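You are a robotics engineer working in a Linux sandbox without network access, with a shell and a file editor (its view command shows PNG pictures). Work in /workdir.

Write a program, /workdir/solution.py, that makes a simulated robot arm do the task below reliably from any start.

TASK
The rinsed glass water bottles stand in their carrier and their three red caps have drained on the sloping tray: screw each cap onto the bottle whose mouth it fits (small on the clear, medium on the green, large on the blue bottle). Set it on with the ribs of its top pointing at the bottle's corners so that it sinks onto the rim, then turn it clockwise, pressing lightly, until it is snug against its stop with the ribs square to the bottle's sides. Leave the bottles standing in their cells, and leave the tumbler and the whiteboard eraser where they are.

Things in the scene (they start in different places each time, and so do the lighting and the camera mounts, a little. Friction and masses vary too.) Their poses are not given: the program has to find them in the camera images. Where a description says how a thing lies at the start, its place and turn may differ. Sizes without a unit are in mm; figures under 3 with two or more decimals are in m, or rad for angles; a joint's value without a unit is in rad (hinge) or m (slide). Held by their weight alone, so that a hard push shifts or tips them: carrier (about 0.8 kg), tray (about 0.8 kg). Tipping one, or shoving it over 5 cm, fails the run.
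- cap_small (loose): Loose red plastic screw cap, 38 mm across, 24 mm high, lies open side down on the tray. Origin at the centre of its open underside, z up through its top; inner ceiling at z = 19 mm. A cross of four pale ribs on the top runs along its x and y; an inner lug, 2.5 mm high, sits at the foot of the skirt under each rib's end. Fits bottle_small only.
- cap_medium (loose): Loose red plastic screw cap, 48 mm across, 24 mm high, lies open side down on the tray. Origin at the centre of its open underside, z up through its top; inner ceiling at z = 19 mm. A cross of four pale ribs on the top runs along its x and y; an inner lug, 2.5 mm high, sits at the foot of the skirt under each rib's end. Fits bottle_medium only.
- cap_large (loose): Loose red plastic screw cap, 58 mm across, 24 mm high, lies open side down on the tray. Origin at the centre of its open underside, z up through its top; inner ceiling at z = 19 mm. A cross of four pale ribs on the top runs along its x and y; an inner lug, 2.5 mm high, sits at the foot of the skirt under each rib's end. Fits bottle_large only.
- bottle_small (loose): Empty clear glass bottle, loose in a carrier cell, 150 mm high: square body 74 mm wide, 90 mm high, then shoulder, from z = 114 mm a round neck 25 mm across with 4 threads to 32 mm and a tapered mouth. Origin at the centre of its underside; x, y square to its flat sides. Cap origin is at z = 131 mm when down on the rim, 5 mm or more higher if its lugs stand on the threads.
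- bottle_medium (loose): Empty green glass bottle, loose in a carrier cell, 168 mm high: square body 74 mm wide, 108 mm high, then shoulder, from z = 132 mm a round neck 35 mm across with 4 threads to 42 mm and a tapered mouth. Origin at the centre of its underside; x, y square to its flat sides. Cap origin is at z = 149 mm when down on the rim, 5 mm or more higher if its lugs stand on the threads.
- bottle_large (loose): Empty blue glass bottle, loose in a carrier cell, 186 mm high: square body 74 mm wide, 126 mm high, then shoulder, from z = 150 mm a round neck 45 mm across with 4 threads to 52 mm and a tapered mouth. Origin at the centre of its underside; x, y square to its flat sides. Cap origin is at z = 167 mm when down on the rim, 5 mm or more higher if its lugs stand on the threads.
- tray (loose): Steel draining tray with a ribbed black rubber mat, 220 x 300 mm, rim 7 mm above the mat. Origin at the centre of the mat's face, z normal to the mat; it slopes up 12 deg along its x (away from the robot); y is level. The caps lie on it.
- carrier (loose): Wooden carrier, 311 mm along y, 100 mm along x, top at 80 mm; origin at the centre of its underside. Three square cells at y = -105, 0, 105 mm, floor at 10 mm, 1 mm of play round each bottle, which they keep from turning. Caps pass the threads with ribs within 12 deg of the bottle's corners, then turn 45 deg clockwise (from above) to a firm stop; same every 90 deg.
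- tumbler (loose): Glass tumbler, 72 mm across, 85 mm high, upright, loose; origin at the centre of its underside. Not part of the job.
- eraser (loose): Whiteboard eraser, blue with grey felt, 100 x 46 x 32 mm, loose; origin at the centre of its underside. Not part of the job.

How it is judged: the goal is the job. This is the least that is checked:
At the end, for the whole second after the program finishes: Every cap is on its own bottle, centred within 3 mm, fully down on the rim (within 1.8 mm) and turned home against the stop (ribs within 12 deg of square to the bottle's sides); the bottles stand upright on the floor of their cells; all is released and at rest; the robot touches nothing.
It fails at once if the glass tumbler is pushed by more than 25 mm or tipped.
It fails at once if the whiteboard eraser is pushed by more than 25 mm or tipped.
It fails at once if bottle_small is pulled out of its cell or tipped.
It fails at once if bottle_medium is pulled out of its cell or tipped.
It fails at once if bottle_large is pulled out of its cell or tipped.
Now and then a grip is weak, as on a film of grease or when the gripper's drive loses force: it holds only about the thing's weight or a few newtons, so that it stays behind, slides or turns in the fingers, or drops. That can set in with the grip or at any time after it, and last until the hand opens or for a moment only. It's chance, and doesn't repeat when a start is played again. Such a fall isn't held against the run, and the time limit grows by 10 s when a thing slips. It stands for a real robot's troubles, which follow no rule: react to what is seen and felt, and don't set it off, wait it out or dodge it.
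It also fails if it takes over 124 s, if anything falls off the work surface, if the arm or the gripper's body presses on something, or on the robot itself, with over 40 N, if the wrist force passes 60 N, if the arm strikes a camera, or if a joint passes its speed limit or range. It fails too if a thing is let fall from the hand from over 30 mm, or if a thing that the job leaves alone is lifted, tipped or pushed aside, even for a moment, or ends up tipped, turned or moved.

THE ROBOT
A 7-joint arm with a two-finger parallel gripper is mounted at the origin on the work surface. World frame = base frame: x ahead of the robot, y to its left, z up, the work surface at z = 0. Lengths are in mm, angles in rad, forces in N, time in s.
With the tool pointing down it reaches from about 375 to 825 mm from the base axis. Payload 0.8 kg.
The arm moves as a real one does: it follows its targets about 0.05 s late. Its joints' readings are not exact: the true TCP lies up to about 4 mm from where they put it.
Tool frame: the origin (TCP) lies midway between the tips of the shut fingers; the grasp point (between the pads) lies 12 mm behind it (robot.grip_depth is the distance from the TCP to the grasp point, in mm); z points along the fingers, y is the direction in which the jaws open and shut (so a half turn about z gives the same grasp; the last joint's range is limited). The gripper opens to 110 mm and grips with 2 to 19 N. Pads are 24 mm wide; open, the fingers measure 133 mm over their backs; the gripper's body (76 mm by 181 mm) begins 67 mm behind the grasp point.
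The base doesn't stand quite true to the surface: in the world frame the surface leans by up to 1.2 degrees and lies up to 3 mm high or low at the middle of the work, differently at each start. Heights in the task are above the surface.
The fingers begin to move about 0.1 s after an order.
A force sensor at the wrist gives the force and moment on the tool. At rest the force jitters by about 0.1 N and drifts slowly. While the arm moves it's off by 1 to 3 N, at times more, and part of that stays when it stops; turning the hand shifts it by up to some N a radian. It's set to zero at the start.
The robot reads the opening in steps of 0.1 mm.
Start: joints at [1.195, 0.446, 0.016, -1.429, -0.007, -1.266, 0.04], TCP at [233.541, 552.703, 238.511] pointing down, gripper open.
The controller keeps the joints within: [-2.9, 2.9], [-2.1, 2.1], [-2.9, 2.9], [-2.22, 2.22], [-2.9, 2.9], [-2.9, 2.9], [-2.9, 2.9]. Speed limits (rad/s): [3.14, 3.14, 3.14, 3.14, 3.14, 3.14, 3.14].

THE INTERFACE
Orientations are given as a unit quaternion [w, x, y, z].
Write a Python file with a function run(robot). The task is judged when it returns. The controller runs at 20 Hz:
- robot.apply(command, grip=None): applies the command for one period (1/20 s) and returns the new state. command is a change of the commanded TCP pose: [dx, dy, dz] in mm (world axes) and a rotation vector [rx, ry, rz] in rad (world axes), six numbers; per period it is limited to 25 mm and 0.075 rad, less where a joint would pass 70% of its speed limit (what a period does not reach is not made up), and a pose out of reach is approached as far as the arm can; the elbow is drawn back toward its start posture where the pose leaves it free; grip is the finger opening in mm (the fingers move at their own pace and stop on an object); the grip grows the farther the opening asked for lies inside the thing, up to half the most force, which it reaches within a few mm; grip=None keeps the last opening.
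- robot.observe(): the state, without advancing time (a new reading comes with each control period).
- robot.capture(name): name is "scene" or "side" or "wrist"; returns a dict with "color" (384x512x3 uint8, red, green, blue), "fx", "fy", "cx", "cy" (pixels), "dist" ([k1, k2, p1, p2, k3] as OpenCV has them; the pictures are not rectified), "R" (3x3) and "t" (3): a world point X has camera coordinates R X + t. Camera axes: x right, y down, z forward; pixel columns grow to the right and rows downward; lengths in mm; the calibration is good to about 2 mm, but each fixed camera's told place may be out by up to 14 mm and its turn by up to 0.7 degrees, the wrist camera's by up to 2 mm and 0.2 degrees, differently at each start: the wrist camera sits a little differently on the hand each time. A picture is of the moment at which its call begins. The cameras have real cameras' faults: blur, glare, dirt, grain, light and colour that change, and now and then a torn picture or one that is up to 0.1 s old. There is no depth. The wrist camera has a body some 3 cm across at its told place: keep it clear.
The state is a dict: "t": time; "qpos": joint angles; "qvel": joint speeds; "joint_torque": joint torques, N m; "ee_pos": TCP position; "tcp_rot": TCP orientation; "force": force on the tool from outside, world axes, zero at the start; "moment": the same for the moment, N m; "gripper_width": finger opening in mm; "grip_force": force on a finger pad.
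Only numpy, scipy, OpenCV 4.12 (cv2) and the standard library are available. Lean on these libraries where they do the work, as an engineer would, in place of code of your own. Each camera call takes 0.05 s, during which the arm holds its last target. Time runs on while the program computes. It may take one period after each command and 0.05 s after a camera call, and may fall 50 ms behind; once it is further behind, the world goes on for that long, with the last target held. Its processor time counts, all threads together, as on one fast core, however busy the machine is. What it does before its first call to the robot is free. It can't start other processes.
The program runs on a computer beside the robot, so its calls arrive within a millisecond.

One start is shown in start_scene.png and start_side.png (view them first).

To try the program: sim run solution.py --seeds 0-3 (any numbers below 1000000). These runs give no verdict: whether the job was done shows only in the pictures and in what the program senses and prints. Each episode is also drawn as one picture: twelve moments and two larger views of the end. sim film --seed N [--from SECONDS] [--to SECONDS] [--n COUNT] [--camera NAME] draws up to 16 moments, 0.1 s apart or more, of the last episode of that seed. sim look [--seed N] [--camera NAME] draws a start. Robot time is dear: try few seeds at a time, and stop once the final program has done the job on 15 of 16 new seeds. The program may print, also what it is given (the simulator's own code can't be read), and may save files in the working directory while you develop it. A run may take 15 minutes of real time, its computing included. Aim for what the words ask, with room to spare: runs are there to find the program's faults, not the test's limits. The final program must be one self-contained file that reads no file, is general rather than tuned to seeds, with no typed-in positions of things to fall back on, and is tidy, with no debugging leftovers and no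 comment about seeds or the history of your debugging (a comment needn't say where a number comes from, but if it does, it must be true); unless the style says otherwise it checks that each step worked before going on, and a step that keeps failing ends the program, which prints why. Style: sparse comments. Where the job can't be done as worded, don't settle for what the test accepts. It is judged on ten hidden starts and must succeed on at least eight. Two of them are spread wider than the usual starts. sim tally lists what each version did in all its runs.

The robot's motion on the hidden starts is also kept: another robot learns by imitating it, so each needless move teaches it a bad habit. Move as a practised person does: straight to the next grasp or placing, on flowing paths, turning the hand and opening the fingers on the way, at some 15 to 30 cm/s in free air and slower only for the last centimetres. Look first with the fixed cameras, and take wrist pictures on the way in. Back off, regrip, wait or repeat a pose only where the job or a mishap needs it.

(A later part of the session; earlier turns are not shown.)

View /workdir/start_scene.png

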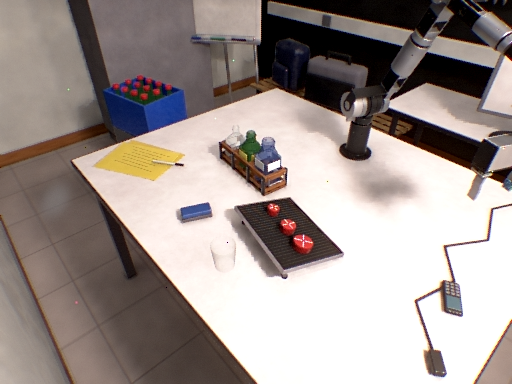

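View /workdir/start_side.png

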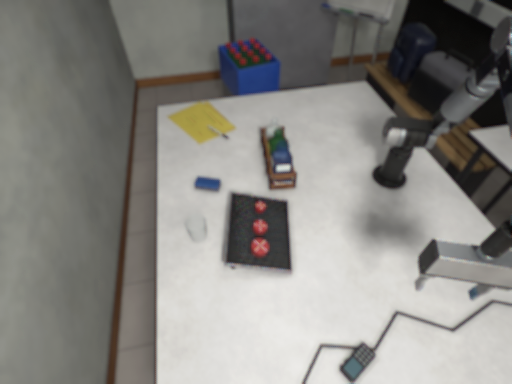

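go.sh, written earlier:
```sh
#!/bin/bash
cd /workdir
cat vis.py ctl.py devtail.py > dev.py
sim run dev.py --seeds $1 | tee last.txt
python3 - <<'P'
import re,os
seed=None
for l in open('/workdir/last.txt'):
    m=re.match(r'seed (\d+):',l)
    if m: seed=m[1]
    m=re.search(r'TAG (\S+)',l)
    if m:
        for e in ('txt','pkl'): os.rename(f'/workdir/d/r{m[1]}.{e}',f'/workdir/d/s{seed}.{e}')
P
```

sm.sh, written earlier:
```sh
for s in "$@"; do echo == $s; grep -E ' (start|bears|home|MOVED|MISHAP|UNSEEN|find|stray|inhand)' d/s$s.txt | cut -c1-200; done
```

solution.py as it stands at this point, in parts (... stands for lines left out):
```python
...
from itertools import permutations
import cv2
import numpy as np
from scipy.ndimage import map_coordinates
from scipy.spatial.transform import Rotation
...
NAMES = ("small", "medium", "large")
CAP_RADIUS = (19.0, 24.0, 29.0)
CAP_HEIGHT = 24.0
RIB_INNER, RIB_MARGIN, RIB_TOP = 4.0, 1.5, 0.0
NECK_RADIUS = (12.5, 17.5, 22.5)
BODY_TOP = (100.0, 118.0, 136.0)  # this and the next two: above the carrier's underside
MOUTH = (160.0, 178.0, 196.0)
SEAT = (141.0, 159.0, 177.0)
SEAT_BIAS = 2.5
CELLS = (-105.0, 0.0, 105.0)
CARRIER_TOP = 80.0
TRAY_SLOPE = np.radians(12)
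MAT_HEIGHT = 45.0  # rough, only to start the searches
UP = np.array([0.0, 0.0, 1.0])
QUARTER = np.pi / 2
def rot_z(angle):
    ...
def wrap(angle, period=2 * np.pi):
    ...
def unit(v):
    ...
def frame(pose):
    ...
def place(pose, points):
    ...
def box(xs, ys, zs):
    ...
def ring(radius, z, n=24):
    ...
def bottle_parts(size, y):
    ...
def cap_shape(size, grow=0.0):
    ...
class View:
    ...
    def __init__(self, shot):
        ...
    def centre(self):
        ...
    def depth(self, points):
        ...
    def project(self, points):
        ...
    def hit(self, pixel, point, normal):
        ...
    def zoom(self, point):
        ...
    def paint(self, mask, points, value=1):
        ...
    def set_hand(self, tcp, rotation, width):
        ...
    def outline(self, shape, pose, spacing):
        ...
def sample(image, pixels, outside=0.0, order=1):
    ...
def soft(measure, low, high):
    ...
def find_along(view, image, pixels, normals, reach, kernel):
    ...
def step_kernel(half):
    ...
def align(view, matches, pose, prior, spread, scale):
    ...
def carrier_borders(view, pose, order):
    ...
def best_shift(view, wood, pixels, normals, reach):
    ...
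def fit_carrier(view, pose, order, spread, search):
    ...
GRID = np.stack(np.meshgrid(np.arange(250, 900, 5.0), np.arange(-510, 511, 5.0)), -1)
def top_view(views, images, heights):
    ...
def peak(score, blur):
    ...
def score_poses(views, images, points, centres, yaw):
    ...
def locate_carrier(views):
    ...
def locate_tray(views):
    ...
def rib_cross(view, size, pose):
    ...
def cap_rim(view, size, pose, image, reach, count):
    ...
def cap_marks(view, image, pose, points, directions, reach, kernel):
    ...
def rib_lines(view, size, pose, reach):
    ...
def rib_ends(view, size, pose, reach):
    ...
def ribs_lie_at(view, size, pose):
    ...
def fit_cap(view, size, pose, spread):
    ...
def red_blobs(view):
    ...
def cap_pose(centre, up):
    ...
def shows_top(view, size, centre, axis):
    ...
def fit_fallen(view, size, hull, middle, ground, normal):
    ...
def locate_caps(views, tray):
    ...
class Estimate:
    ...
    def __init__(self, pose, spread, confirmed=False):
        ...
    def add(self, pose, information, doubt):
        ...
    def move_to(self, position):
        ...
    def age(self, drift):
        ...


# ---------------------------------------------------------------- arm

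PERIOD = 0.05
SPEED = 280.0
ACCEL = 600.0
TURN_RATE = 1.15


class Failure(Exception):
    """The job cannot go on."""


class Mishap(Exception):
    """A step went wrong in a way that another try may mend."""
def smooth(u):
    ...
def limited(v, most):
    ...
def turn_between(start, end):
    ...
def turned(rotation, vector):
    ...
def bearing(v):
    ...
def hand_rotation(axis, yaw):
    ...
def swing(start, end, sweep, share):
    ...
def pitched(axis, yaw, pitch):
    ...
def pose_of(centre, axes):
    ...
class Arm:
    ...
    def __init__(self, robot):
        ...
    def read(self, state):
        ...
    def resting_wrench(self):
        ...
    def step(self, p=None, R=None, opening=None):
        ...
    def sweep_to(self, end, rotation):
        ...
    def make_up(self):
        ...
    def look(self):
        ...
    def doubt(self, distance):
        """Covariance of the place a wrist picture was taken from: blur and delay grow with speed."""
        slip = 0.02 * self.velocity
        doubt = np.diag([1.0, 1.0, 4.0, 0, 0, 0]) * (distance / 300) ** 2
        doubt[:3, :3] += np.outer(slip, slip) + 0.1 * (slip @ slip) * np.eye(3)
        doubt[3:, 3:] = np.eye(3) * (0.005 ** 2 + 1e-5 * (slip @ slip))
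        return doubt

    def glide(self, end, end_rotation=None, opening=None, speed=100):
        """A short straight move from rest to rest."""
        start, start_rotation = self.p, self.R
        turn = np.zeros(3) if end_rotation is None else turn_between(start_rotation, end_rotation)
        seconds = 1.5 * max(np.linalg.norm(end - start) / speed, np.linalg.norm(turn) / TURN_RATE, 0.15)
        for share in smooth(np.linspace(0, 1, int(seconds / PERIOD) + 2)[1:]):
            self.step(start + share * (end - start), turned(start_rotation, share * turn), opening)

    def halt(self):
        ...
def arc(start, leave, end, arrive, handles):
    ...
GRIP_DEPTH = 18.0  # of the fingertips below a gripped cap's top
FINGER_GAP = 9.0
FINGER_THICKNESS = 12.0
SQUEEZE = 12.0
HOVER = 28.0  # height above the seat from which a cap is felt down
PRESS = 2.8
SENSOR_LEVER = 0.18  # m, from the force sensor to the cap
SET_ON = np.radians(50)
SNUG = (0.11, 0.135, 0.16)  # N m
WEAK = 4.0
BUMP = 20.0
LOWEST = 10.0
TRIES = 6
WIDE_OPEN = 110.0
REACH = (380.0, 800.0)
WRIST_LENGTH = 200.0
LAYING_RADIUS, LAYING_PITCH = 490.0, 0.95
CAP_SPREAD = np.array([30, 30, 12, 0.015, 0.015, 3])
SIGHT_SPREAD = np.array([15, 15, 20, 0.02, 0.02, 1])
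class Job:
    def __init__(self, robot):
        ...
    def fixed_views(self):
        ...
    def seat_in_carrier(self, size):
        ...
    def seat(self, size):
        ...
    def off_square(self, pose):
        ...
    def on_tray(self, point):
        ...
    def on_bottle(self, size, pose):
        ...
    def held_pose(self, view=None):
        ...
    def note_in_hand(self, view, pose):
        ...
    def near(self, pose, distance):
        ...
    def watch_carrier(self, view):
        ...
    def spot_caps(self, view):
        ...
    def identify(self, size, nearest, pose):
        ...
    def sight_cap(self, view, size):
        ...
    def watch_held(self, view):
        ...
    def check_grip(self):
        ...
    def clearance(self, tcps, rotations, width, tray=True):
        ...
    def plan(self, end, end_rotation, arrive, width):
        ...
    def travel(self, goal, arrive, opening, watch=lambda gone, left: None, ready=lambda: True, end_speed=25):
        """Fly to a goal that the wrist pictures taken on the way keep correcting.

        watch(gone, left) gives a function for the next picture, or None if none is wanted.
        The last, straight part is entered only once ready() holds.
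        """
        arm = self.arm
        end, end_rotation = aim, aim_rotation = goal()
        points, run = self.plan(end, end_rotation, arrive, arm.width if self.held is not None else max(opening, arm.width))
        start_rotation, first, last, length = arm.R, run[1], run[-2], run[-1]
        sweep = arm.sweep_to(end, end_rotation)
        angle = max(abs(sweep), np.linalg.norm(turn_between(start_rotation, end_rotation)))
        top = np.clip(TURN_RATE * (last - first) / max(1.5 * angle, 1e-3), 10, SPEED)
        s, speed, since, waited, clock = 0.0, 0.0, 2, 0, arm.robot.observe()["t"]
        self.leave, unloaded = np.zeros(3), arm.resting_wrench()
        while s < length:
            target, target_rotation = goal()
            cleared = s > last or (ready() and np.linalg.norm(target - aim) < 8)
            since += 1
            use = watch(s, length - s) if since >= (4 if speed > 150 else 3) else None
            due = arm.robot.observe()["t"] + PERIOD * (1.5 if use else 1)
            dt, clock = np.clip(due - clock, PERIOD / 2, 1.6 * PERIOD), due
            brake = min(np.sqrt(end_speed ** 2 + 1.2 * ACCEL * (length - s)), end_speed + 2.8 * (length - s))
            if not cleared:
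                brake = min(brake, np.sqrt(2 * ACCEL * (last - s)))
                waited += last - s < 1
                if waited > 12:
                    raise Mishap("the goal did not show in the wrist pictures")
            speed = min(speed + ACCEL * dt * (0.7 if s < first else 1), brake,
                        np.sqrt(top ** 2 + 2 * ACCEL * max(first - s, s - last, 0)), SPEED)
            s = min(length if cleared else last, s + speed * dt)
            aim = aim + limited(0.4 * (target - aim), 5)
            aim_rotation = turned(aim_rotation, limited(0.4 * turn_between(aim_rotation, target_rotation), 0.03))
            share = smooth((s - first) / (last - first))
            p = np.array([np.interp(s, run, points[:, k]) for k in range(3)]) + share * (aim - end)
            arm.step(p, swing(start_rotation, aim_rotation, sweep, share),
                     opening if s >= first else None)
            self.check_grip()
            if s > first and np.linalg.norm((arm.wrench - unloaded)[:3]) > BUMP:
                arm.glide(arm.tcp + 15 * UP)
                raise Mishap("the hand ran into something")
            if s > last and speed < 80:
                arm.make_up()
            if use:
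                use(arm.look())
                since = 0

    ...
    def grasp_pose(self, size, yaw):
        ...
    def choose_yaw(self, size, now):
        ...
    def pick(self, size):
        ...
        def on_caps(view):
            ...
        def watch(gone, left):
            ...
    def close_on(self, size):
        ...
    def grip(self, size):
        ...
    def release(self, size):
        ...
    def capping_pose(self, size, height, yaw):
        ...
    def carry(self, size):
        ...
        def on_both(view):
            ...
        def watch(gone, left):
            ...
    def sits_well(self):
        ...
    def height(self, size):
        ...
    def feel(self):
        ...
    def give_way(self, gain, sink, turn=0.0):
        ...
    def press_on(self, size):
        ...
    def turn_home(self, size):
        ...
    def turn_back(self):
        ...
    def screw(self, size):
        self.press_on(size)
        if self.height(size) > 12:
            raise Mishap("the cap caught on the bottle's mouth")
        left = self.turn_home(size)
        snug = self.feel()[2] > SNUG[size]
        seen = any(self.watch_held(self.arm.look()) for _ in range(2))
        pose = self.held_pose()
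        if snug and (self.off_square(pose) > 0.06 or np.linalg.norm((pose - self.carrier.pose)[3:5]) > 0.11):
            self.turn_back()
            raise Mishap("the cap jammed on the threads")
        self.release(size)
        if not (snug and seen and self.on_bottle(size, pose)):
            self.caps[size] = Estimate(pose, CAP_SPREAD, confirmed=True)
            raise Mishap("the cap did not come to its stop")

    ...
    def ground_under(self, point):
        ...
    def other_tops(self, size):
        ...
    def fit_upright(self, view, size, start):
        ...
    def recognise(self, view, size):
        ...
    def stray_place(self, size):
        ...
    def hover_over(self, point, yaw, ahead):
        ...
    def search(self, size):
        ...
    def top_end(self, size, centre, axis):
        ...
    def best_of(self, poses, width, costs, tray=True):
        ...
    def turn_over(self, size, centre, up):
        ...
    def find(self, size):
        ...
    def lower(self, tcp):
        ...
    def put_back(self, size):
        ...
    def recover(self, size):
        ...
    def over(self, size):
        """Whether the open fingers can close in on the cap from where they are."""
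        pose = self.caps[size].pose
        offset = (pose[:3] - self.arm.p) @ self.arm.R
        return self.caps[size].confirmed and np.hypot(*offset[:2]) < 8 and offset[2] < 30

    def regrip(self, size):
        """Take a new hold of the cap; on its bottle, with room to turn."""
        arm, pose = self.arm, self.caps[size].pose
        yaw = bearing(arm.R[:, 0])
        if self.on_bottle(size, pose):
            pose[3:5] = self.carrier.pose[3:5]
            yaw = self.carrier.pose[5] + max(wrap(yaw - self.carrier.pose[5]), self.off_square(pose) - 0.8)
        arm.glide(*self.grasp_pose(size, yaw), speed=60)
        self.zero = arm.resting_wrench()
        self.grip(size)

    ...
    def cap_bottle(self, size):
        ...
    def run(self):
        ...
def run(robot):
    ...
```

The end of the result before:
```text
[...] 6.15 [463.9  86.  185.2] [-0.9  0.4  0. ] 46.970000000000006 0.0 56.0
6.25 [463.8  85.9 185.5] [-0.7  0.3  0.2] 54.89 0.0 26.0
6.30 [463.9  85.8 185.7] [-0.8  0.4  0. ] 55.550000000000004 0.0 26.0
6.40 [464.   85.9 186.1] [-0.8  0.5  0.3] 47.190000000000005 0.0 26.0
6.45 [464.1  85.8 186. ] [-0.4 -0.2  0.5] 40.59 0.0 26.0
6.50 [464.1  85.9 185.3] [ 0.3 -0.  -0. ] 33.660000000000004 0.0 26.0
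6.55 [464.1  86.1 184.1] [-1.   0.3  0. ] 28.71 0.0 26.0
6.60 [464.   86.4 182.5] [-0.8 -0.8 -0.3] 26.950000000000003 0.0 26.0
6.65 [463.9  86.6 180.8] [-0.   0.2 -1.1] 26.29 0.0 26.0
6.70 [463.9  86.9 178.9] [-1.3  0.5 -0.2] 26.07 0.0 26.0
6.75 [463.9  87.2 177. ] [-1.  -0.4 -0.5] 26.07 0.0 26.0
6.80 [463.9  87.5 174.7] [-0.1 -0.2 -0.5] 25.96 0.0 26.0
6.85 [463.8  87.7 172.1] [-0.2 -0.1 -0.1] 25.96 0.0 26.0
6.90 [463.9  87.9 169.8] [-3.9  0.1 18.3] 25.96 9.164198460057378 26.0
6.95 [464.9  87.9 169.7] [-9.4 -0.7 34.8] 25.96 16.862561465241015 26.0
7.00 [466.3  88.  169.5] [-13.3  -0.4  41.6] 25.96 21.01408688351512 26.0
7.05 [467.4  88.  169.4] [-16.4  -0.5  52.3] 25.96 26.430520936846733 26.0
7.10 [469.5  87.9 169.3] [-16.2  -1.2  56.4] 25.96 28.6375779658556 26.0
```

```bash
cd /workdir && python3 - <<'P'
s=open('ctl.py').read()
def rep(a,b):
    global s
    assert s.count(a)==1,a
    s=s.replace(a,b)
rep('''TURN_RATE = 1.15
''','''TURN_RATE = 1.15
BUMP = 18.0  # N of unexpected force
''')
rep('''WEAK = 4.0
BUMP = 20.0
LOWEST = 10.0
''','''WEAK = 4.0  # N of grip force
LOWEST = 10.0  # the hand goes no farther below a seat
''')
rep('''SET_ON = np.radians(50)
SNUG = (0.11, 0.135, 0.16)  # N m
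''','''SET_ON = np.radians(50)  # ribs to the bottle's sides: at its corners, leaving the most gap to turn into
SNUG = (0.11, 0.135, 0.16)  # N m against the stop
''')
rep('''    def glide(self, end, end_rotation=None, opening=None, speed=100):
        """A short straight move from rest to rest."""
        start, start_rotation = self.p, self.R
''','''    def mind_bump(self, unloaded):
        if np.linalg.norm((self.wrench - unloaded)[:3]) > BUMP:
            self.step(self.tcp)
            self.glide(self.p + 15 * UP)
            raise Mishap("the hand ran into something")

    def glide(self, end, end_rotation=None, speed=100, wary=False):
        """A short straight move from rest to rest."""
        start, start_rotation, unloaded = self.p, self.R, self.resting_wrench()
''')
rep('''turned(start_rotation, share * turn), opening)
''','''turned(start_rotation, share * turn))
            if wary:
                self.mind_bump(unloaded)
''')
rep('''            if s > first and np.linalg.norm((arm.wrench - unloaded)[:3]) > BUMP:
                arm.glide(arm.tcp + 15 * UP)
                raise Mishap("the hand ran into something")
''','''            if s > first:
                arm.mind_bump(unloaded)
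''')
rep('''        return self.caps[size].confirmed and np.hypot(*offset[:2]) < 8 and offset[2] < 30
''','''        room = self.arm.width / 2 - CAP_RADIUS[size]
        return self.caps[size].confirmed and np.hypot(*offset[:2]) < min(room - 1, 8) and offset[2] < 30
''')
rep('''yaw), speed=60)''','''yaw), speed=60, wary=True)''')
rep('''        left = self.turn_home(size)
        snug''','''        left = self.turn_home(size)
        snug''')
open('ctl.py','w').write(s)
P
grep -n "glide(" ctl.py; ./go.sh 16; sh sm.sh 16; cat vis.py
```

```text
176:            self.glide(self.p + 15 * UP)
179:    def glide(self, end, end_rotation=None, speed=100, wary=False):
776:            arm.glide(arm.tcp + 2 * normal)
851:        arm.glide(*self.grasp_pose(size, yaw), speed=60, wary=True)
883:        arm.glide(arm.p + 45 * UP, speed=150)
seed 16: ran (28.75 s, 0.1 s of it while the program computed)
  peaks (forces smoothed over 0.04 s; joint_speed as a share of its limit): {'wrist_N': 7.39, 'joint_speed': 0.69}
  printed:
    drop at [483.6 -10.8 167.9] [-70.  236.2 175. ]
    5.5 s, small cap: the cap slipped out of the fingers
    22.4 s, small cap: the cap caught on the bottle's mouth
    Stopped: dev: first cap done
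    TAG 13102_99153
seed 16 drawn, picture: /workdir/pics/film_46_16.png
1 run
== 16
0.25 start (0, 2, 1) [475.7 205.3   0.    0.    0.   -4. ] [ 567.  -119.    45.     6.   -10.4   30. ] [525.7 -59.4  68.3] [ 600.7 -209.4   66.1] [ 560.7 -139.4   66.2]
4.25 inhand True [ -0.1  -0.3 -16.7]
5.50 UNSEEN
5.55 MISHAP small cap: the cap slipped out of the fingers
6.10 find None
6.25 find None
6.35 stray [370.  70.  15.]
8.25 pale 0.00
8.25 find (array([359.3, 103.1,  18.1]), array([-1. ,  0.3, -0. ]))
8.40 pale 0.00
8.40 find (array([359.4, 102.9,  18.1]), array([-1. ,  0.3, -0. ]))
8.45 end 1.24
16.65 find (array([327. , 360.6,   7.6]), array([0., 0., 1.]))
16.80 find (array([327.7, 359.8,  10.2]), array([0., 0., 1.]))
19.25 inhand True [  1.   -0.3 -18.5]
22.35 bears 0 [ 1.6 -3.9 14.4]
22.35 MISHAP small cap: the cap caught on the bottle's mouth
24.15 bears 0 [-1.7 -1.3  8.2]
27.25 home 0 True -5.93 -5.11 [-0.   3.3 -4. ] [  1.   -0.3 -18.5]
"""Screws three caps onto their bottles. Lengths in mm, angles in rad, forces in N."""
from itertools import permutations

import cv2
import numpy as np
from scipy.ndimage import map_coordinates
from scipy.spatial.transform import Rotation

cv2.setNumThreads(1)

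NAMES = ("small", "medium", "large")
CAP_RADIUS = (19.0, 24.0, 29.0)
CAP_HEIGHT = 24.0
RIB_INNER, RIB_MARGIN, RIB_TOP = 4.0, 1.5, 0.0
NECK_RADIUS = (12.5, 17.5, 22.5)
BODY_TOP = (100.0, 118.0, 136.0)  # this and the next two: above the carrier's underside
MOUTH = (160.0, 178.0, 196.0)
SEAT = (141.0, 159.0, 177.0)
SEAT_BIAS = 2.5
CELLS = (-105.0, 0.0, 105.0)
CARRIER_TOP = 80.0
TRAY_SLOPE = np.radians(12)
MAT_HEIGHT = 45.0  # rough, only to start the searches
UP = np.array([0.0, 0.0, 1.0])
QUARTER = np.pi / 2


# ---------------------------------------------------------------- geometry

def rot_z(angle):
    return Rotation.from_rotvec(angle * UP).as_matrix()


def wrap(angle, period=2 * np.pi):
    return (angle + period / 2) % period - period / 2


def unit(v):
    return v / max(np.linalg.norm(v), 1e-9)


def frame(pose):
    """Rotation of a pose (x, y, z, lean about x, lean about y, yaw)."""
    c, s = np.cos(pose[5]), np.sin(pose[5])
    lean = cv2.Rodrigues(np.array([pose[3], pose[4], 0.0]))[0]
    return lean @ np.array([[c, -s, 0], [s, c, 0], [0, 0, 1]])


def place(pose, points):
    return points @ frame(pose).T + pose[:3]


def box(xs, ys, zs):
    return np.array([(x, y, z) for x in xs for y in ys for z in zs], float)


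def ring(radius, z, n=24):
    a = np.arange(n) * 2 * np.pi / n
    return np.c_[radius * np.cos(a), radius * np.sin(a), np.full(n, z)]


def bottle_parts(size, y):
    corner = ring(10, 0, 16)
    square = np.vstack([corner + p for p in box((-27, 27), (-27, 27), (0,))])
    top, neck = BODY_TOP[size], NECK_RADIUS[size] + 4
    parts = (np.vstack([square * 38 / 37 + CARRIER_TOP * UP, square + top * UP]),
             np.vstack([ring(36, top), ring(neck + 3, top + 24)]),
             np.vstack([ring(neck, top + 24), ring(neck, MOUTH[size])]))
    return [part + (0, y, 0) for part in parts]


def cap_shape(size, grow=0.0):
    """A cap's pose is that of the centre of its top."""
    r = CAP_RADIUS[size] + grow
    return np.vstack([ring(r - 1, grow, 48), ring(r, grow - 1.5, 48), ring(r, -CAP_HEIGHT - grow, 48)])


# ---------------------------------------------------------------- pictures

class View:
    """A rectified picture, its colour measures and its camera."""

    def __init__(self, shot):
        self.K = np.array([[shot["fx"], 0, shot["cx"]], [0, shot["fy"], shot["cy"]], [0, 0, 1]])
        self.R, self.t = np.array(shot["R"], float), np.array(shot["t"], float)
        image = cv2.medianBlur(np.ascontiguousarray(shot["color"]), 3)
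        if np.any(shot["dist"]):
            image = cv2.undistort(image, self.K, np.array(shot["dist"], float))
        image = cv2.GaussianBlur(image.astype(np.float32), (0, 0), 0.8)
        few = image[::6, ::6].reshape(-1, 3)
        light = few.sum(1) * (few.min(1) > 0.6 * few.max(1))
        white = np.median(few[light >= np.percentile(light, 75)], 0) + 1
        r, g, b = (plane / w for plane, w in zip(cv2.split(image), white))
        total = r + g + b + 0.15
        self.red = (r - g) / total
        self.green = (g - np.maximum(r, b)) / total
        self.blue = (b - np.maximum(r, g)) / total
        self.crimson = (r - 2 * g + b) / total  # high on the caps, nil on wood
        self.warm = r - g
        self.light = g
        self.hidden = np.zeros(r.shape, np.uint8)

    @property
    def centre(self):
        return -self.R.T @ self.t

    def depth(self, points):
        return points @ self.R[2] + self.t[2]

    def project(self, points):
        p = (points @ self.R.T + self.t) @ self.K.T
        return p[..., :2] / np.maximum(p[..., 2:], 1.0)

    def hit(self, pixel, point, normal):
        """Where a pixel's ray meets a plane."""
        ray = self.R.T @ np.linalg.solve(self.K, np.r_[pixel, 1.0])
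        return self.centre + ray * ((point - self.centre) @ normal) / (ray @ normal)

    def zoom(self, point):
        return self.K[0, 0] / self.depth(point)

    def paint(self, mask, points, value=1):
        pixels = np.clip(self.project(points), -4000, 4000).astype(np.int32)
        cv2.fillConvexPoly(mask, cv2.convexHull(pixels), value)

    def set_hand(self, tcp, rotation, width):
        self.tcp, self.hand = tcp, rotation
        for side in (-1, 1):
            ys = side * (width / 2 + np.array([-1.0, 13.0]))
            finger = np.vstack([box((-13, 13), ys, (2,)), box((-17, 17), ys + (side * 2, side * 8), (-80,))])
            self.paint(self.hidden, finger @ rotation.T + tcp)
        self.hidden[-64:] = 1  # the gripper's body

    def outline(self, shape, pose, spacing):
        """Points of a convex shape that lie on its silhouette, with outward picture normals."""
        pixels = self.project(place(pose, shape))
        hull = cv2.convexHull(pixels.astype(np.float32), returnPoints=False).ravel()
        hull = np.r_[hull, hull[0]]
        sides = np.diff(pixels[hull], axis=0)
        lengths = np.linalg.norm(sides, axis=1) + 1e-6
        run = np.r_[0, np.cumsum(lengths)]
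        at = np.arange(0.01, run[-1], max(spacing, run[-1] / 300))
        i = np.searchsorted(run, at) - 1
        share = ((at - run[i]) / lengths[i])[:, None]
        points = shape[hull[i]] * (1 - share) + shape[hull[i + 1]] * share
        return points, sides[i][:, ::-1] * (1, -1) / lengths[i, None]


def sample(image, pixels, outside=0.0, order=1):
    return map_coordinates(image, (pixels[..., 1], pixels[..., 0]), order=order, cval=outside)


def soft(measure, low, high):
    return np.clip((measure - low) / (high - low), 0, 1)


def find_along(view, image, pixels, normals, reach, kernel):
    """Best match of a kernel along each normal: the pixel found and the response there."""
    half = len(kernel) // 2
    steps = np.arange(-reach - half, reach + half + 1)
    lines = pixels[:, None] + steps[:, None] * normals[:, None]
    profile = sample(image, lines).astype(np.float32)
    blocked = sample(view.hidden, lines, 1, 0)
    response = cv2.filter2D(profile, -1, np.float32([kernel]))[:, half:-half]
    response[cv2.dilate(blocked, np.ones((1, len(kernel))))[:, half:-half] > 0] = np.nan
    leaning = 1 - 0.3 * (steps[half:-half] / reach) ** 2
    k = np.clip(np.argmax(np.nan_to_num(response * leaning), axis=1), 1, 2 * reach - 1)
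    a, b, c = (response[np.arange(len(k)), k + j] for j in (-1, 0, 1))
    shift = 0.5 * (a - c) / np.minimum(a - 2 * b + c, -1e-6)
    peak = np.nan_to_num(b) * (np.abs(shift) < 1.5)
    return pixels + (k - reach + np.nan_to_num(shift))[:, None] * normals, peak


def step_kernel(half):
    return np.r_[np.ones(half), 0, -np.ones(half)] / half


def align(view, matches, pose, prior, spread, scale):
    """Robust Gauss-Newton fit of model points to the edges found for them.

    Returns the pose, its information matrix and the share of edges that agree with it.
    """
    points, normals, found = (np.vstack(column) for column in zip(*matches))
    for _ in range(6):
        world = place(pose, points)
        pixels = view.project(world)
        misfit = ((pixels - found) * normals).sum(1)
        slope = normals @ (view.K @ view.R)[:2] - (normals * pixels).sum(1)[:, None] * view.R[2]
        slope /= view.depth(world)[:, None]
        lever = np.cross(world - pose[:3], slope)
        jacobian = np.c_[slope, lever[:, :2], lever @ frame(pose)[:, 2]]
        weighted = jacobian.T * 0.25 / (scale ** 2 + misfit ** 2)
        information = weighted @ jacobian
        pose = pose - np.linalg.solve(information + np.diag(spread ** -2.0),
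                                      weighted @ misfit + (pose - prior) / spread ** 2)
    return pose, information, np.mean(np.abs(misfit) < 1.5)


# ---------------------------------------------------------------- carrier

def carrier_borders(view, pose, order):
    """Visible borders of the wood: model points, their pixels and normals out of the wood."""
    crate = np.vstack([box((-48, 48), (-153.5, 153.5), (CARRIER_TOP,)), box((-47, 47), (-152.5, 152.5), (0,))])
    bottles = [bottle_parts(size, y) for size, y in zip(order, CELLS)]
    table, wood, necks = 0, 1, 5
    labels = np.full_like(view.hidden, table)
    view.paint(labels, place(pose, crate), wood)
    for cell, parts in enumerate(bottles):
        view.paint(labels, place(pose, parts[0]), 2 + cell)
    for parts in bottles:
        for part in parts[1:]:
            view.paint(labels, place(pose, part), necks)
    borders = []
    for shape, sign, beyond in [(crate, 1, table)] + [(p[0], -1, 2 + cell) for cell, p in enumerate(bottles)]:
        points, normals = view.outline(shape, pose, 5)
        pixels, normals = view.project(place(pose, points)), sign * normals
        keep = np.all([sample(labels, pixels + step * normals, 9, 0) == label
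                       for step, label in ((-5, wood), (-2, wood), (2, beyond))], 0)
        borders.append((points[keep], pixels[keep], normals[keep]))
    return [np.vstack(column) for column in zip(*borders)]


def best_shift(view, wood, pixels, normals, reach):
    """The shift in the picture that lays the most borders on edges of wood."""
    steps = np.arange(-reach, reach + 1, 4)
    shifts = box(steps, steps, (0,))[:, :2]
    image = cv2.blur(wood, (3, 3))
    image[view.hidden > 0] = np.nan
    inner, outer = (sample(image, (pixels + side * normals)[::2] + shifts[:, None], np.nan, 0) for side in (-4, 4))
    return shifts[np.nansum(inner - outer, 1).argmax()]


def fit_carrier(view, pose, order, spread, search):
    """Pose of the carrier, sought up to `search` mm from the given one."""
    prior, wood = pose, np.clip(view.red, 0.02, 0.15)
    for reach in (0, 10, 4) if search else (10, 4):
        points, pixels, normals = carrier_borders(view, pose, order)
        if len(points) < 30:
            return None
        if reach:
            found, strength = find_along(view, wood, pixels, normals, reach, step_kernel(3))
            good = strength > 0.025
            edges = (points[good], normals[good], found[good])
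            if good.sum() < 30:
                return None
        else:
            zoom = view.zoom(pose[:3] + CARRIER_TOP * UP)
            shift = best_shift(view, wood, pixels, normals, int(search * zoom))
            pose = pose + np.r_[(shift / zoom @ view.R[:2])[:2], 0, 0, 0, 0]
            continue
        pose, information, agreement = align(view, [edges], pose, prior, spread, reach / 4)
    return (pose, information) if agreement > 0.5 else None


# ---------------------------------------------------------------- first look

GRID = np.stack(np.meshgrid(np.arange(250, 900, 5.0), np.arange(-510, 511, 5.0)), -1)


def top_view(views, images, heights):
    maps = [sample(image, view.project(np.dstack([GRID, np.full(GRID.shape[:2], z)])), order=0)
            for view, image in zip(views, images) for z in heights]
    return np.mean(maps, 0, dtype=np.float32)


def peak(score, blur):
    score = cv2.GaussianBlur(score, (0, 0), blur / 5)
    return GRID[np.unravel_index(np.argmax(score), score.shape)], score.max()


def score_poses(views, images, points, centres, yaw):
    world = (points @ rot_z(yaw).T + centres[:, None]).astype(np.float32)
    return sum(sample(image, view.project(world), order=0).mean(1) for view, image in zip(views, images))


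def locate_carrier(views):
    """Rough pose of the carrier and the size of the bottle in each cell."""
    green = [soft(v.green, 0.0, 0.08) for v in views]
    blue = [soft(v.blue, 0.02, 0.08) for v in views]
    wood = [soft(v.red, 0.04, 0.1) * soft(v.crimson, 0.25, 0.15) * soft(v.light, 0.8, 0.6) for v in views]
    anchor, strength = peak(top_view(views, green, (120, 140)), 15)
    if strength < 0.15:
        return None
    shifts = box((-12, 0, 12), (-24, -12, 0, 12, 24), (0,)) + np.r_[anchor, 0]
    walls = np.vstack([box((50,), np.linspace(-150, 150, 13), (12, 70)),
                       box((-30, 0, 30), (155,), (12, 70)), box((-44, 44), (-140, -52, 52, 140), (80,))])
    best = (0, None, None)
    for yaw in np.radians(np.arange(-72, 73, 4)):
        for cell, y in enumerate(CELLS):
            centres = shifts - rot_z(yaw)[:, 1] * y
            base = (2 * score_poses(views, wood, walls, centres, yaw)
                    + score_poses(views, green, ring(18, 130, 8) + (0, y, 0), centres, yaw))
            for order in permutations(range(3)):
                if order[cell] == 1:
                    spot = ring(22, 145, 8) + (0, CELLS[order.index(2)], 0)
                    score = base + score_poses(views, blue, spot, centres, yaw)
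                    if score.max() > best[0]:
                        best = (score.max(), np.r_[centres[score.argmax()], 0, 0, yaw], order)
    return best[1:]


def locate_tray(views):
    """Rough pose of the mat and rough places of the caps on it."""
    red = [soft(v.crimson, 0.1, 0.25) for v in views]
    dark = [np.maximum(soft(v.light, 0.55, 0.3), r) for v, r in zip(views, red)]
    anchor, strength = peak(top_view(views, red, (MAT_HEIGHT + 15,)), 50)
    if strength < 0.03:
        return None
    slope = Rotation.from_euler("y", -TRAY_SLOPE).as_matrix()
    inner, outer = (np.vstack([box((-110 - m, 110 + m), np.linspace(-135, 135, 10), (0,)),
                               box(np.linspace(-95, 95, 8), (-150 - m, 150 + m), (0,))]) @ slope.T
                    for m in (-12, 18))
    pose = np.r_[anchor, MAT_HEIGHT, 0, 0, 0]
    for step, turn in ((12, 9), (4, 1.5)):
        offsets = np.arange(-4, 5) * step
        centres = box(offsets, offsets, (0,)) + pose[:3]
        yaws = pose[5] + np.radians(turn) * np.arange(-7, 8)
        score = np.array([score_poses(views, dark, inner, centres, yaw)
                          - score_poses(views, dark, outer, centres, yaw) for yaw in yaws])
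        i, j = np.unravel_index(score.argmax(), score.shape)
        yaw = yaws[i]
        pose = np.r_[centres[j], TRAY_SLOPE * np.sin(yaw), -TRAY_SLOPE * np.cos(yaw), yaw]
    return pose


# ---------------------------------------------------------------- caps

def rib_cross(view, size, pose):
    """The fourfold pattern round a cap's top: its size says how clear the ribs are, its phase their yaw."""
    circles = np.array([ring(share * CAP_RADIUS[size], 0, 72) for share in (0.45, 0.6, 0.75)])
    pale = -sample(view.crimson, view.project(place(pose, circles))).mean(0)
    return np.fft.rfft(pale)[4] / 36


def cap_rim(view, size, pose, image, reach, count):
    zoom = view.zoom(pose[:3])
    points, normals = view.outline(cap_shape(size), pose, 2 * np.pi * CAP_RADIUS[size] * zoom / count)
    found, strength = find_along(view, image, view.project(place(pose, points)), normals,
                                 int(reach * zoom) + 2, step_kernel(3))
    good = strength > max(0.02, 0.3 * np.percentile(strength, 80))
    return points[good], normals[good], found[good]


def cap_marks(view, image, pose, points, directions, reach, kernel):
    pixels = view.project(place(pose, points))
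    normals = view.project(place(pose, points + directions)) - pixels
    zoom = np.linalg.norm(normals, axis=1, keepdims=True)
    found, strength = find_along(view, image, pixels, normals / zoom, int(reach * zoom.max()) + 2, kernel)
    good = strength > max(0.015, 0.3 * np.percentile(strength, 80))
    return points[good], (normals / zoom)[good], found[good]


def rib_lines(view, size, pose, reach):
    radii = np.linspace(RIB_INNER + 2.5, CAP_RADIUS[size] - RIB_MARGIN - 2.5, 6)
    points = np.vstack([ring(radius, RIB_TOP, 4) for radius in radii])
    half = max(2, round(1.4 * view.zoom(pose[:3])))
    ridge = np.r_[np.ones(half), -np.ones(half), 0, -np.ones(half), np.ones(half)] / (2 * half)
    return cap_marks(view, view.crimson, pose, points, np.tile(np.cross(UP, ring(1, 0, 4)), (6, 1)), reach, ridge)


def rib_ends(view, size, pose, reach):
    """Outer ends of the ribs. Blur lengthens a pale rib; by how much shows at its inner end."""
    outward = ring(1, 0, 4)
    points, normals, found = cap_marks(view, view.light, pose, ring(RIB_INNER, RIB_TOP, 4), -outward, reach, step_kernel(2))
    growth = np.mean(((found - view.project(place(pose, points))) * normals).sum(1)) if len(points) > 2 else 1.2
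    points, normals, found = cap_marks(view, view.light, pose, ring(CAP_RADIUS[size] - RIB_MARGIN, RIB_TOP, 4),
                                       outward, reach, step_kernel(2))
    clear = sample(view.light, found + 3 * normals) < 0.7 * sample(view.light, found - 3 * normals)
    return points[clear], normals[clear], (found - growth * normals)[clear]


def ribs_lie_at(view, size, pose):
    """Whether the ribs show where a cap of this pose would have them."""
    points, normals, found = rib_lines(view, size, pose, 1.5)
    misfit = np.abs(((view.project(place(pose, points)) - found) * normals).sum(1))
    return (misfit < 1.6).sum() >= 16


def fit_cap(view, size, pose, spread):
    """Pose of an upright cap: its red silhouette first, then the centre lines and ends of its ribs."""
    prior = pose.copy()
    zoom = view.zoom(pose[:3])
    for reach in (9, 4):
        rim = cap_rim(view, size, pose, view.crimson, reach, 60)
        if len(rim[0]) < 15:
            return None
        pose = align(view, [rim], pose, prior, spread, reach * zoom / 4)[0]
    pose[5] = prior[5] = pose[5] - np.angle(rib_cross(view, size, pose)) / 4
    for reach in (3.5, 1.5, 1.0):
        lines = rib_lines(view, size, pose, reach)
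        if len(lines[0]) < 12:
            return None
        matches = [lines, lines, cap_rim(view, size, pose, view.warm, reach, 36 if reach > 2 else 10)]
        if reach < 3:
            matches += 5 * [rib_ends(view, size, pose, reach)]
        pose, information, _ = align(view, matches, pose, prior, spread, max(0.7, reach * zoom / 4))
    return (pose, information) if ribs_lie_at(view, size, pose) else None


def red_blobs(view):
    """Each cap-coloured patch: its hull, middle and narrowest width, and whether it shows whole."""
    mask = np.uint8((view.crimson > 0.12) & (view.red > 0.12))
    mask = cv2.morphologyEx(mask, cv2.MORPH_CLOSE, np.ones((9, 9)))
    for contour in cv2.findContours(mask, cv2.RETR_EXTERNAL, cv2.CHAIN_APPROX_NONE)[0]:
        if cv2.contourArea(contour) > 300:
            middle, sides, _ = cv2.minAreaRect(contour)
            around = contour[:, 0] + 2 * np.sign(contour[:, 0] - middle)
            whole = sample(view.hidden, around, 1, 0).mean() < 0.08
            yield cv2.convexHull(np.float32(contour)), np.array(middle), min(sides) - 3, whole


def cap_pose(centre, up):
    return pose_of(centre + up * CAP_HEIGHT / 2, Rotation.align_vectors([up], [UP])[0].as_matrix())


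def shows_top(view, size, centre, axis):
    """Whether the end of a lying cap that faces the camera is its ribbed top and not its dark inside."""
    face = np.vstack([ring(share * CAP_RADIUS[size], 0) for share in (0.3, 0.45, 0.6)])
    face = sample(view.light, view.project(place(cap_pose(centre, axis), face)))
    skirt = sample(view.light, view.project(ring(0.3 * CAP_RADIUS[size], 0.9 * CAP_RADIUS[size]) + centre))
    log("end", float(np.percentile(face, 80) / np.median(skirt)))
    return np.percentile(face, 80) > 0.9 * np.median(skirt)


def fit_fallen(view, size, hull, middle, ground, normal):
    """How well a patch matches a cap lying on its back or side, its centre and its axis."""
    level = [unit(np.cross(normal, way)) for way in ring(1, 0, 72)[:36]]
    lies = [(way, CAP_RADIUS[size]) for way in level]
    inside = np.zeros_like(view.hidden)
    cv2.fillConvexPoly(inside, np.int32(middle + 0.9 * (hull - middle)), 1)
    green = view.light[inside > 0]
    pale = (green > 1.5 * np.median(green)) & (view.crimson[inside > 0] < 0.12)
    log("pale", float(100 * pale.mean()))
    if pale.mean() < 0.03:  # no ribs show
        lies.append((-normal, CAP_HEIGHT / 2))
    hull = np.float32(middle + 1.05 * (hull - middle))
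    best = (0, None, None)
    for up, height in lies:
        aim = middle
        for _ in range(2):
            centre = view.hit(aim, ground + height * normal, normal)
            shape = cv2.convexHull(np.float32(view.project(place(cap_pose(centre, up), cap_shape(size)))))
            aim = aim + middle - cv2.minAreaRect(shape)[0]
        shared = cv2.intersectConvexConvex(shape, hull)[0]
        overlap = shared / (cv2.contourArea(shape) + cv2.contourArea(hull) - shared)
        best = max(best, (overlap, centre, up), key=lambda b: b[0])
    return best
```

```bash
cd /workdir && echo "DEV={}" > devcfg.py && sed -i 's/^SEAT_BIAS = 2.5$/SEAT_BIAS = 2.5  # the pictures put the carrier this much lower than the touch does/' vis.py && ./go.sh 17-20; sh sm.sh 17 18 19 20
```

```text
seed 17: ran (30.71 s, 0.06 s of it while the program computed)
  peaks (forces smoothed over 0.04 s; joint_speed as a share of its limit): {'wrist_N': 8.51, 'joint_speed': 0.33}
  printed:
    All three caps are screwed home.
    TAG 16035_99153
seed 18: ran (34.27 s, 0.12 s of it while the program computed)
  peaks (forces smoothed over 0.04 s; joint_speed as a share of its limit): {'wrist_N': 7.09, 'joint_speed': 0.6}
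  printed:
    30.1 s, large cap: the cap did not come to its stop
    All three caps are screwed home.
    TAG 16036_99152
seed 19: ran (33.85 s, 0.05 s of it while the program computed)
  peaks (forces smoothed over 0.04 s; joint_speed as a share of its limit): {'wrist_N': 8.34, 'joint_speed': 0.63}
  printed:
    All three caps are screwed home.
    TAG 16037_99153
seed 20: ran (30.62 s, 0.07 s of it while the program computed)
  peaks (forces smoothed over 0.04 s; joint_speed as a share of its limit): {'wrist_N': 6.08, 'joint_speed': 0.67}
  printed:
    All three caps are screwed home.
    TAG 16040_99152
seed 17 drawn, picture: /workdir/pics/film_50_17.png
seed 18 drawn, picture: /workdir/pics/film_50_18.png
seed 19 drawn, picture: /workdir/pics/film_50_19.png
seed 20 drawn, picture: /workdir/pics/film_50_20.png
4 run
== 17
0.21 start (0, 1, 2) [ 468. -287.    0.    0.    0.   -4.] [601. 179.  45.   0. -12.   0.] [606.1  93.8  70.6] [601.1 263.8  69.6] [606.1 173.8  70.6]
3.21 inhand True [ -2.1  -0.2 -15.5]
8.01 bears 1 [-0.9 -2.2  0.2]
9.56 home 1 True -4.06 -3.38 [-1.7 -1.8  0.4] [ -2.1  -0.2 -15.5]
12.91 inhand True [ -2.8  -0.2 -14.8]
17.66 bears 0 [-1.1 -1.5 -0.7]
19.31 home 0 True -5.43 -4.81 [-1.5 -1.8 -0.1] [ -2.8  -0.2 -14.8]
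23.26 inhand True [ -0.6  -0.1 -14.1]
27.21 bears 2 [-0.  -2.5  3.4]
28.76 home 2 True -4.08 -3.34 [-1.  -2.4  3.7] [ -0.6  -0.1 -14.1]
== 18
0.27 start (1, 0, 2) [467.6 287.    0.    0.    0.   -8. ] [645.  -77.   45.    5.2 -10.8  25.5] [606.1   9.1  69.9] [641.1 -70.9  69.3] [ 676.1 -160.9   67.8]
4.12 inhand True [  0.1   0.4 -17.6]
8.12 bears 0 [-0.8  0.4  0.2]
9.77 home 0 True -5.50 -4.87 [-0.7  2.1  0.8] [  0.1   0.4 -17.6]
13.07 inhand True [  0.9   0.4 -16.9]
16.87 bears 1 [-1.2  1.  -0.3]
18.47 home 1 True -4.76 -4.04 [-0.2  2.7  0.1] [  0.9   0.4 -16.9]
22.17 inhand True [ -0.3   0.4 -16.9]
28.22 bears 2 [-1.5  0.5 -5.4]
29.87 MOVED [ -0.4   0.5 -26.8] [1.9 0.1 0.4] 9.50
29.87 home 2 False 9.28 11.96 [-0.9  2.1 -0.2] [ -0.4   0.5 -26.8]
30.07 MISHAP large cap: the cap did not come to its stop
30.22 pale 1.12
30.22 find (array([480.7, 377.1, 193.9]), array([-0.,  0.,  1.]))
30.37 pale 0.61
30.37 find (array([480.8, 376.6, 194.8]), array([-0.,  0.,  1.]))
31.07 inhand True [  1.6   0.5 -19.5]
31.52 bears 2 [-0.2  1.3  1.8]
32.32 home 2 True -4.68 -3.96 [-0.6  1.   1.8] [  1.6   0.5 -19.5]
== 19
0.15 start (2, 1, 0) [548. 328.   0.   0.   0.  -8.] [ 530.  -191.    45.     0.3  -12.     1.5] [ 532.3 -178.3   70.1] [ 527.3 -108.3   69.4] [ 532.3 -263.3   69.6]
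4.35 inhand True [ -0.6  -1.1 -18.2]
9.10 bears 1 [-0.9 -0.7 -2. ]
10.70 home 1 True -4.76 -4.09 [-1.2  0.1 -1.7] [ -0.6  -1.1 -18.2]
14.40 inhand True [ -0.1  -0.9 -17.3]
19.55 bears 0 [-0.8 -1.3 -0.3]
21.15 home 0 True -4.77 -4.12 [-0.4 -0.6 -0.2] [ -0.1  -0.9 -17.3]
25.60 inhand True [  0.6  -0.9 -18.2]
29.65 bears 2 [-0.2 -0.7  4.1]
31.90 home 2 True -3.79 -3.19 [ 0.6 -1.2 -2.4] [  0.6  -0.9 -18.2]
== 20
0.22 start (0, 1, 2) [548.  93.   0.   0.   0.   0.] [ 419.  -280.    45.    -1.9  -11.9   -9. ] [ 406.8 -356.    69.5] [ 436.8 -186.    70.1] [ 411.8 -281.    68.1]
4.32 inhand True [ -2.4   0.2 -14.9]
8.17 bears 1 [-1.3  1.3  2.4]
9.77 home 1 True -4.80 -4.20 [-1.4  1.5  2.6] [ -2.4   0.2 -14.9]
13.22 inhand True [ -1.4   0.1 -17. ]
17.72 bears 2 [-0.5  0.6  0.6]
19.27 home 2 True -4.09 -3.39 [-0.4  1.2  0.8] [ -1.4   0.1 -17. ]
23.12 inhand True [ -0.1   0.1 -17.5]
27.02 bears 0 [-0.9  0.4  1.6]
28.67 home 0 True -5.46 -4.83 [-0.8  0.2  1.8] [ -0.1   0.1 -17.5]
```

View /workdir/pics/film_50_18.png

```bash
cd /workdir && cat > sp.py <<'P'
import pickle,numpy as np,cv2,sys
ims=[]
for sd in sys.argv[1:]:
    st,p=pickle.load(open(f'd/s{sd}.pkl','rb'))
    t=np.array([s['t'] for s,_,_ in st]);P=np.array([s['ee_pos'] for s,_,_ in st]);w=np.array([s['gripper_width'] for s,_,_ in st])
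    v=np.linalg.norm(np.diff(P,axis=0),axis=1)/np.diff(t)
    im=np.full((260,1500,3),255,np.uint8)
    for y in (0,150,300): cv2.line(im,(0,int(250-y*.65)),(1500,int(250-y*.65)),(200,200,200))
    for arr,tt,c in ((v*.65,t[1:],(0,0,200)),(P[:,2]*.65,t,(200,0,0)),(w*.65,t,(0,150,0))):
        cv2.polylines(im,[np.c_[tt*43,250-arr].astype(np.int32)],False,c)
    ims.append(im)
cv2.imwrite('m.png',np.vstack(ims))
P
python3 sp.py 17 19 20
```

View /workdir/m.png

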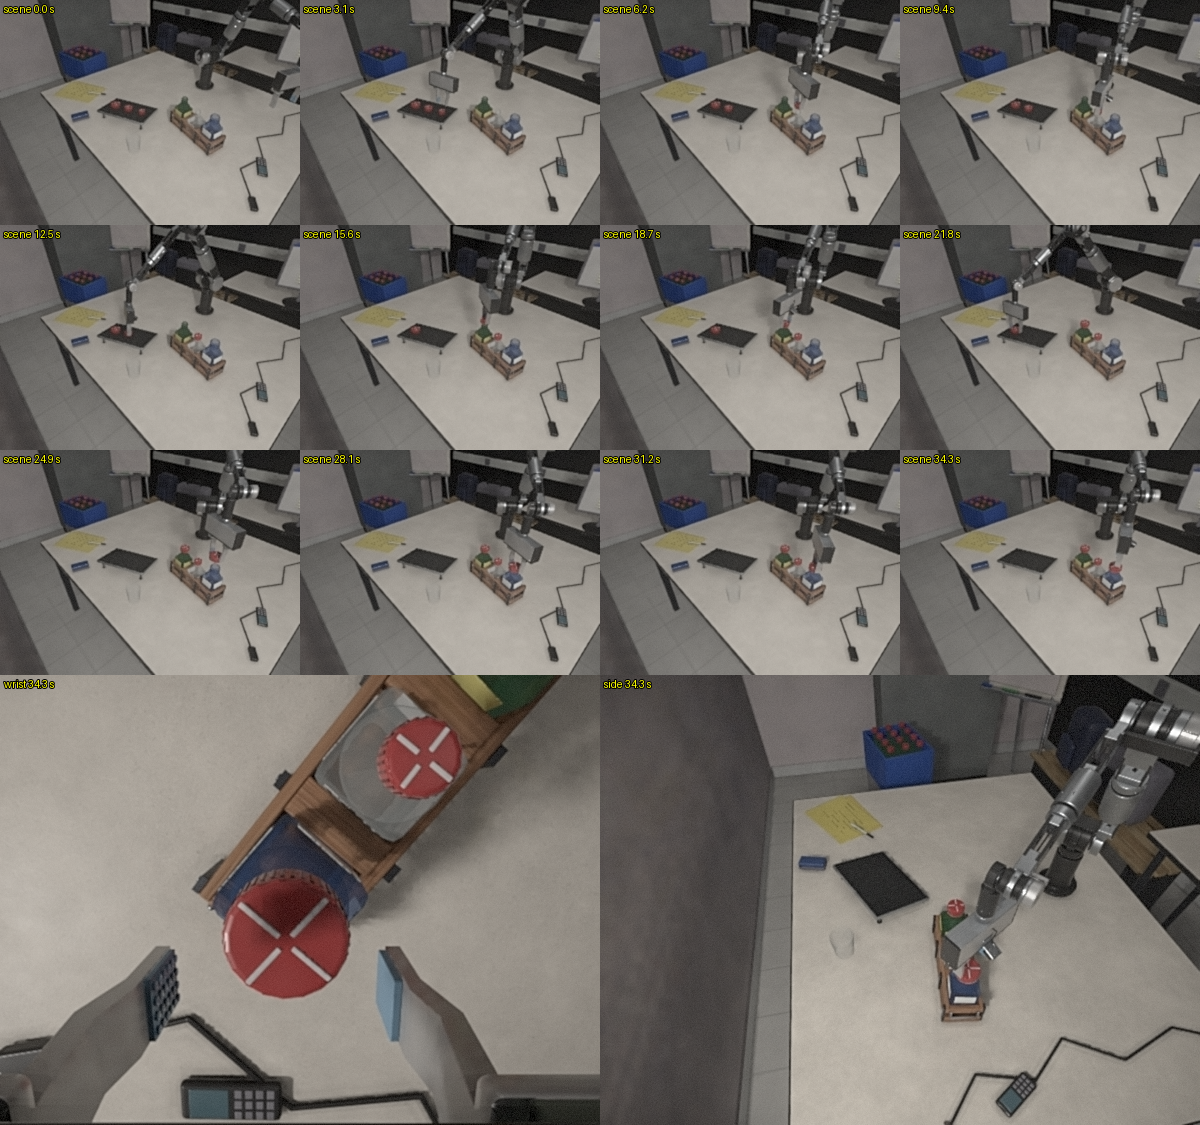

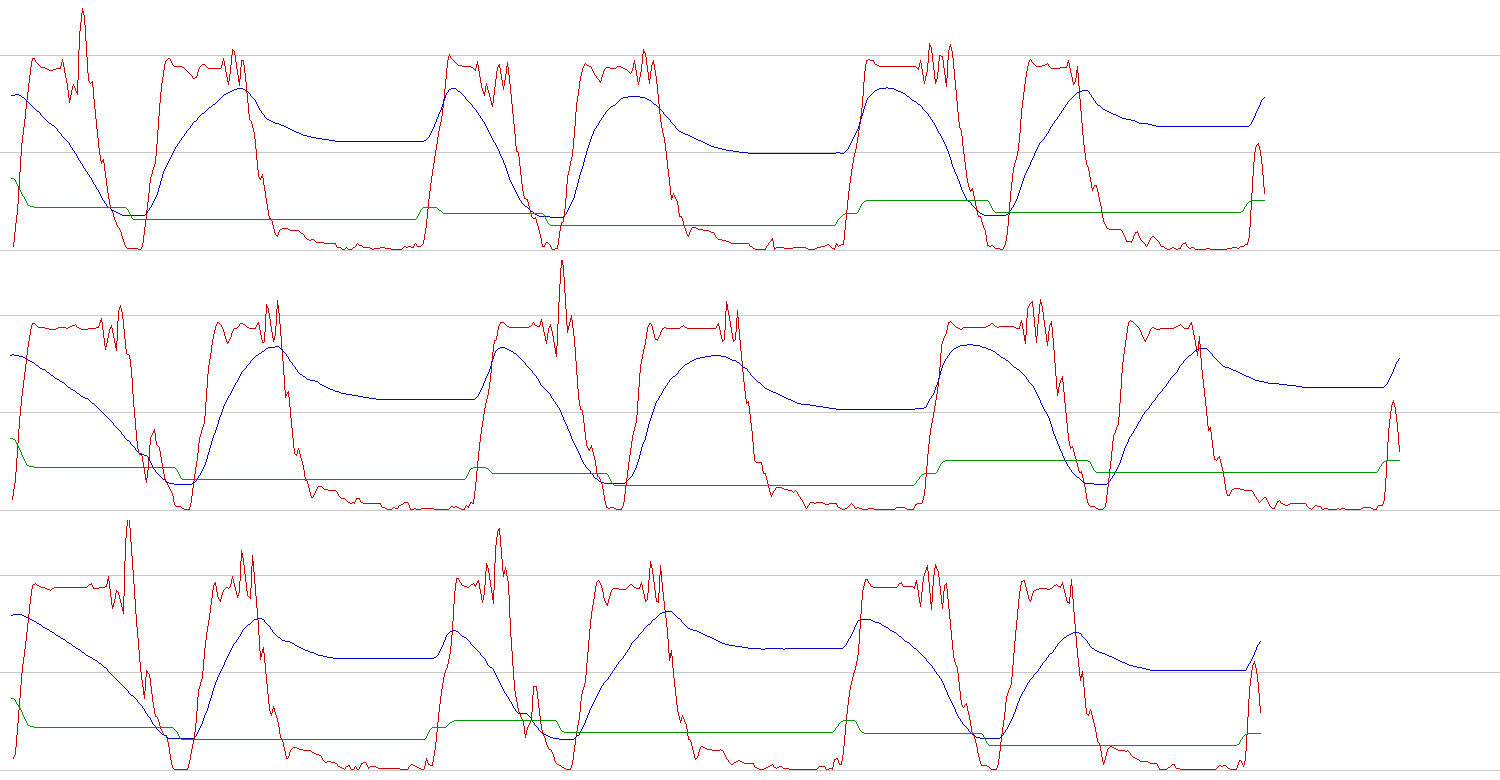

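```bash
cd /workdir && awk '$1<4.2' d/s19.txt | cut -c1-170; echo; awk '$1>10 && $1<13' d/s20.txt | grep -v give| cut -c1-170; echo;  awk '$1<3' d/s17.txt | cut -c1-170; awk '$1<4' d/s20.txt | cut -c1-170
```

```text
0.15 start (2, 1, 0) [548. 328.   0.   0.   0.  -8.] [ 530.  -191.    45.     0.3  -12.     1.5] [ 532.3 -178.3   70.1] [ 527.3 -108.3   69.4] [ 532.3 -263.3   69.6]
3.15 spot 1 [ 507.2 -120.3   65.1] 23.03 [ 507.5 -121.3   56.5    0.6  -11.6   52.3]
3.15 sight 1 [ 507.5 -121.3   56.5    0.6  -11.5   52.3] [ 507.5 -121.2   56.5    0.4  -11.9   52.4]
3.35 sight 1 [ 507.9 -121.1   57.7    0.5  -11.9   52.7] [ 507.5 -121.3   56.5    0.4  -11.9   52.4]
3.55 sight 1 [ 507.9 -121.1   59.    -0.   -11.9   53. ] [ 507.7 -121.3   57.     0.4  -11.9   52.5]
3.75 sight 1 [ 507.8 -121.4   58.5    0.3  -12.6   53.1] [ 507.8 -121.2   57.3    0.4  -11.9   52.7]

11.92 sight 2 [ 403.9 -278.3   64.    -1.5  -12.4   32.9] [ 403.2 -278.    66.9   -1.9  -11.9   -9. ]
12.12 sight 2 [ 403.9 -278.3   64.8   -1.7  -11.5   32.8] [ 404.  -278.2   64.    -1.8  -11.9   32.8]
12.32 sight 2 [ 403.7 -278.4   64.1   -1.7  -11.4   32.9] [ 404.  -278.3   64.5   -1.8  -11.8   32.8]
12.52 sight 2 [ 403.8 -278.5   64.8   -2.4  -11.6   33.3] [ 403.9 -278.4   64.4   -1.8  -11.7   32.9]

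0.21 start (0, 1, 2) [ 468. -287.    0.    0.    0.   -4.] [601. 179.  45.   0. -12.   0.] [606.1  93.8  70.6] [601.1 263.8  69.6] [606.1 173.8  70.6]
1.76 spot 1 [596.3 263.5  68.5] 24.45 [596.4 263.9  67.4   0.1 -12.1  36.8]
1.76 sight 1 [596.4 263.9  67.4   0.1 -12.2  36.8] [596.4 263.9  67.4   0.  -12.   36.8]
2.01 sight 1 [594.9 266.8  72.9  -0.1 -12.4  38. ] [596.4 263.9  67.4   0.  -12.   36.8]
2.26 sight 1 [594.3 266.8  69.    0.8 -11.6  35.6] [596.  264.5  68.6  -0.  -12.1  37. ]
2.46 sight 1 [594.4 266.4  69.   -0.4 -12.2  37.9] [595.3 265.4  68.8   0.1 -12.   36.6]
0.22 start (0, 1, 2) [548.  93.   0.   0.   0.   0.] [ 419.  -280.    45.    -1.9  -11.9   -9. ] [ 406.8 -356.    69.5] [ 436.8 -186.    70.1] [ 411.8 -281.    68.1]
3.32 spot 1 [ 415.2 -193.2   65.9] 24.04 [ 416.3 -192.4   64.5   -1.6  -11.9   23.3]
3.32 sight 1 [ 416.3 -192.4   64.5   -1.6  -12.    23.3] [ 416.3 -192.4   64.5   -1.8  -11.9   23.2]
3.52 sight 1 [ 416.5 -192.9   64.2   -2.3  -11.9   23.7] [ 416.3 -192.4   64.5   -1.8  -11.9   23.3]
3.72 sight 1 [ 416.6 -193.2   63.5   -2.4  -12.    24. ] [ 416.4 -192.8   64.3   -1.9  -11.9   23.4]
```

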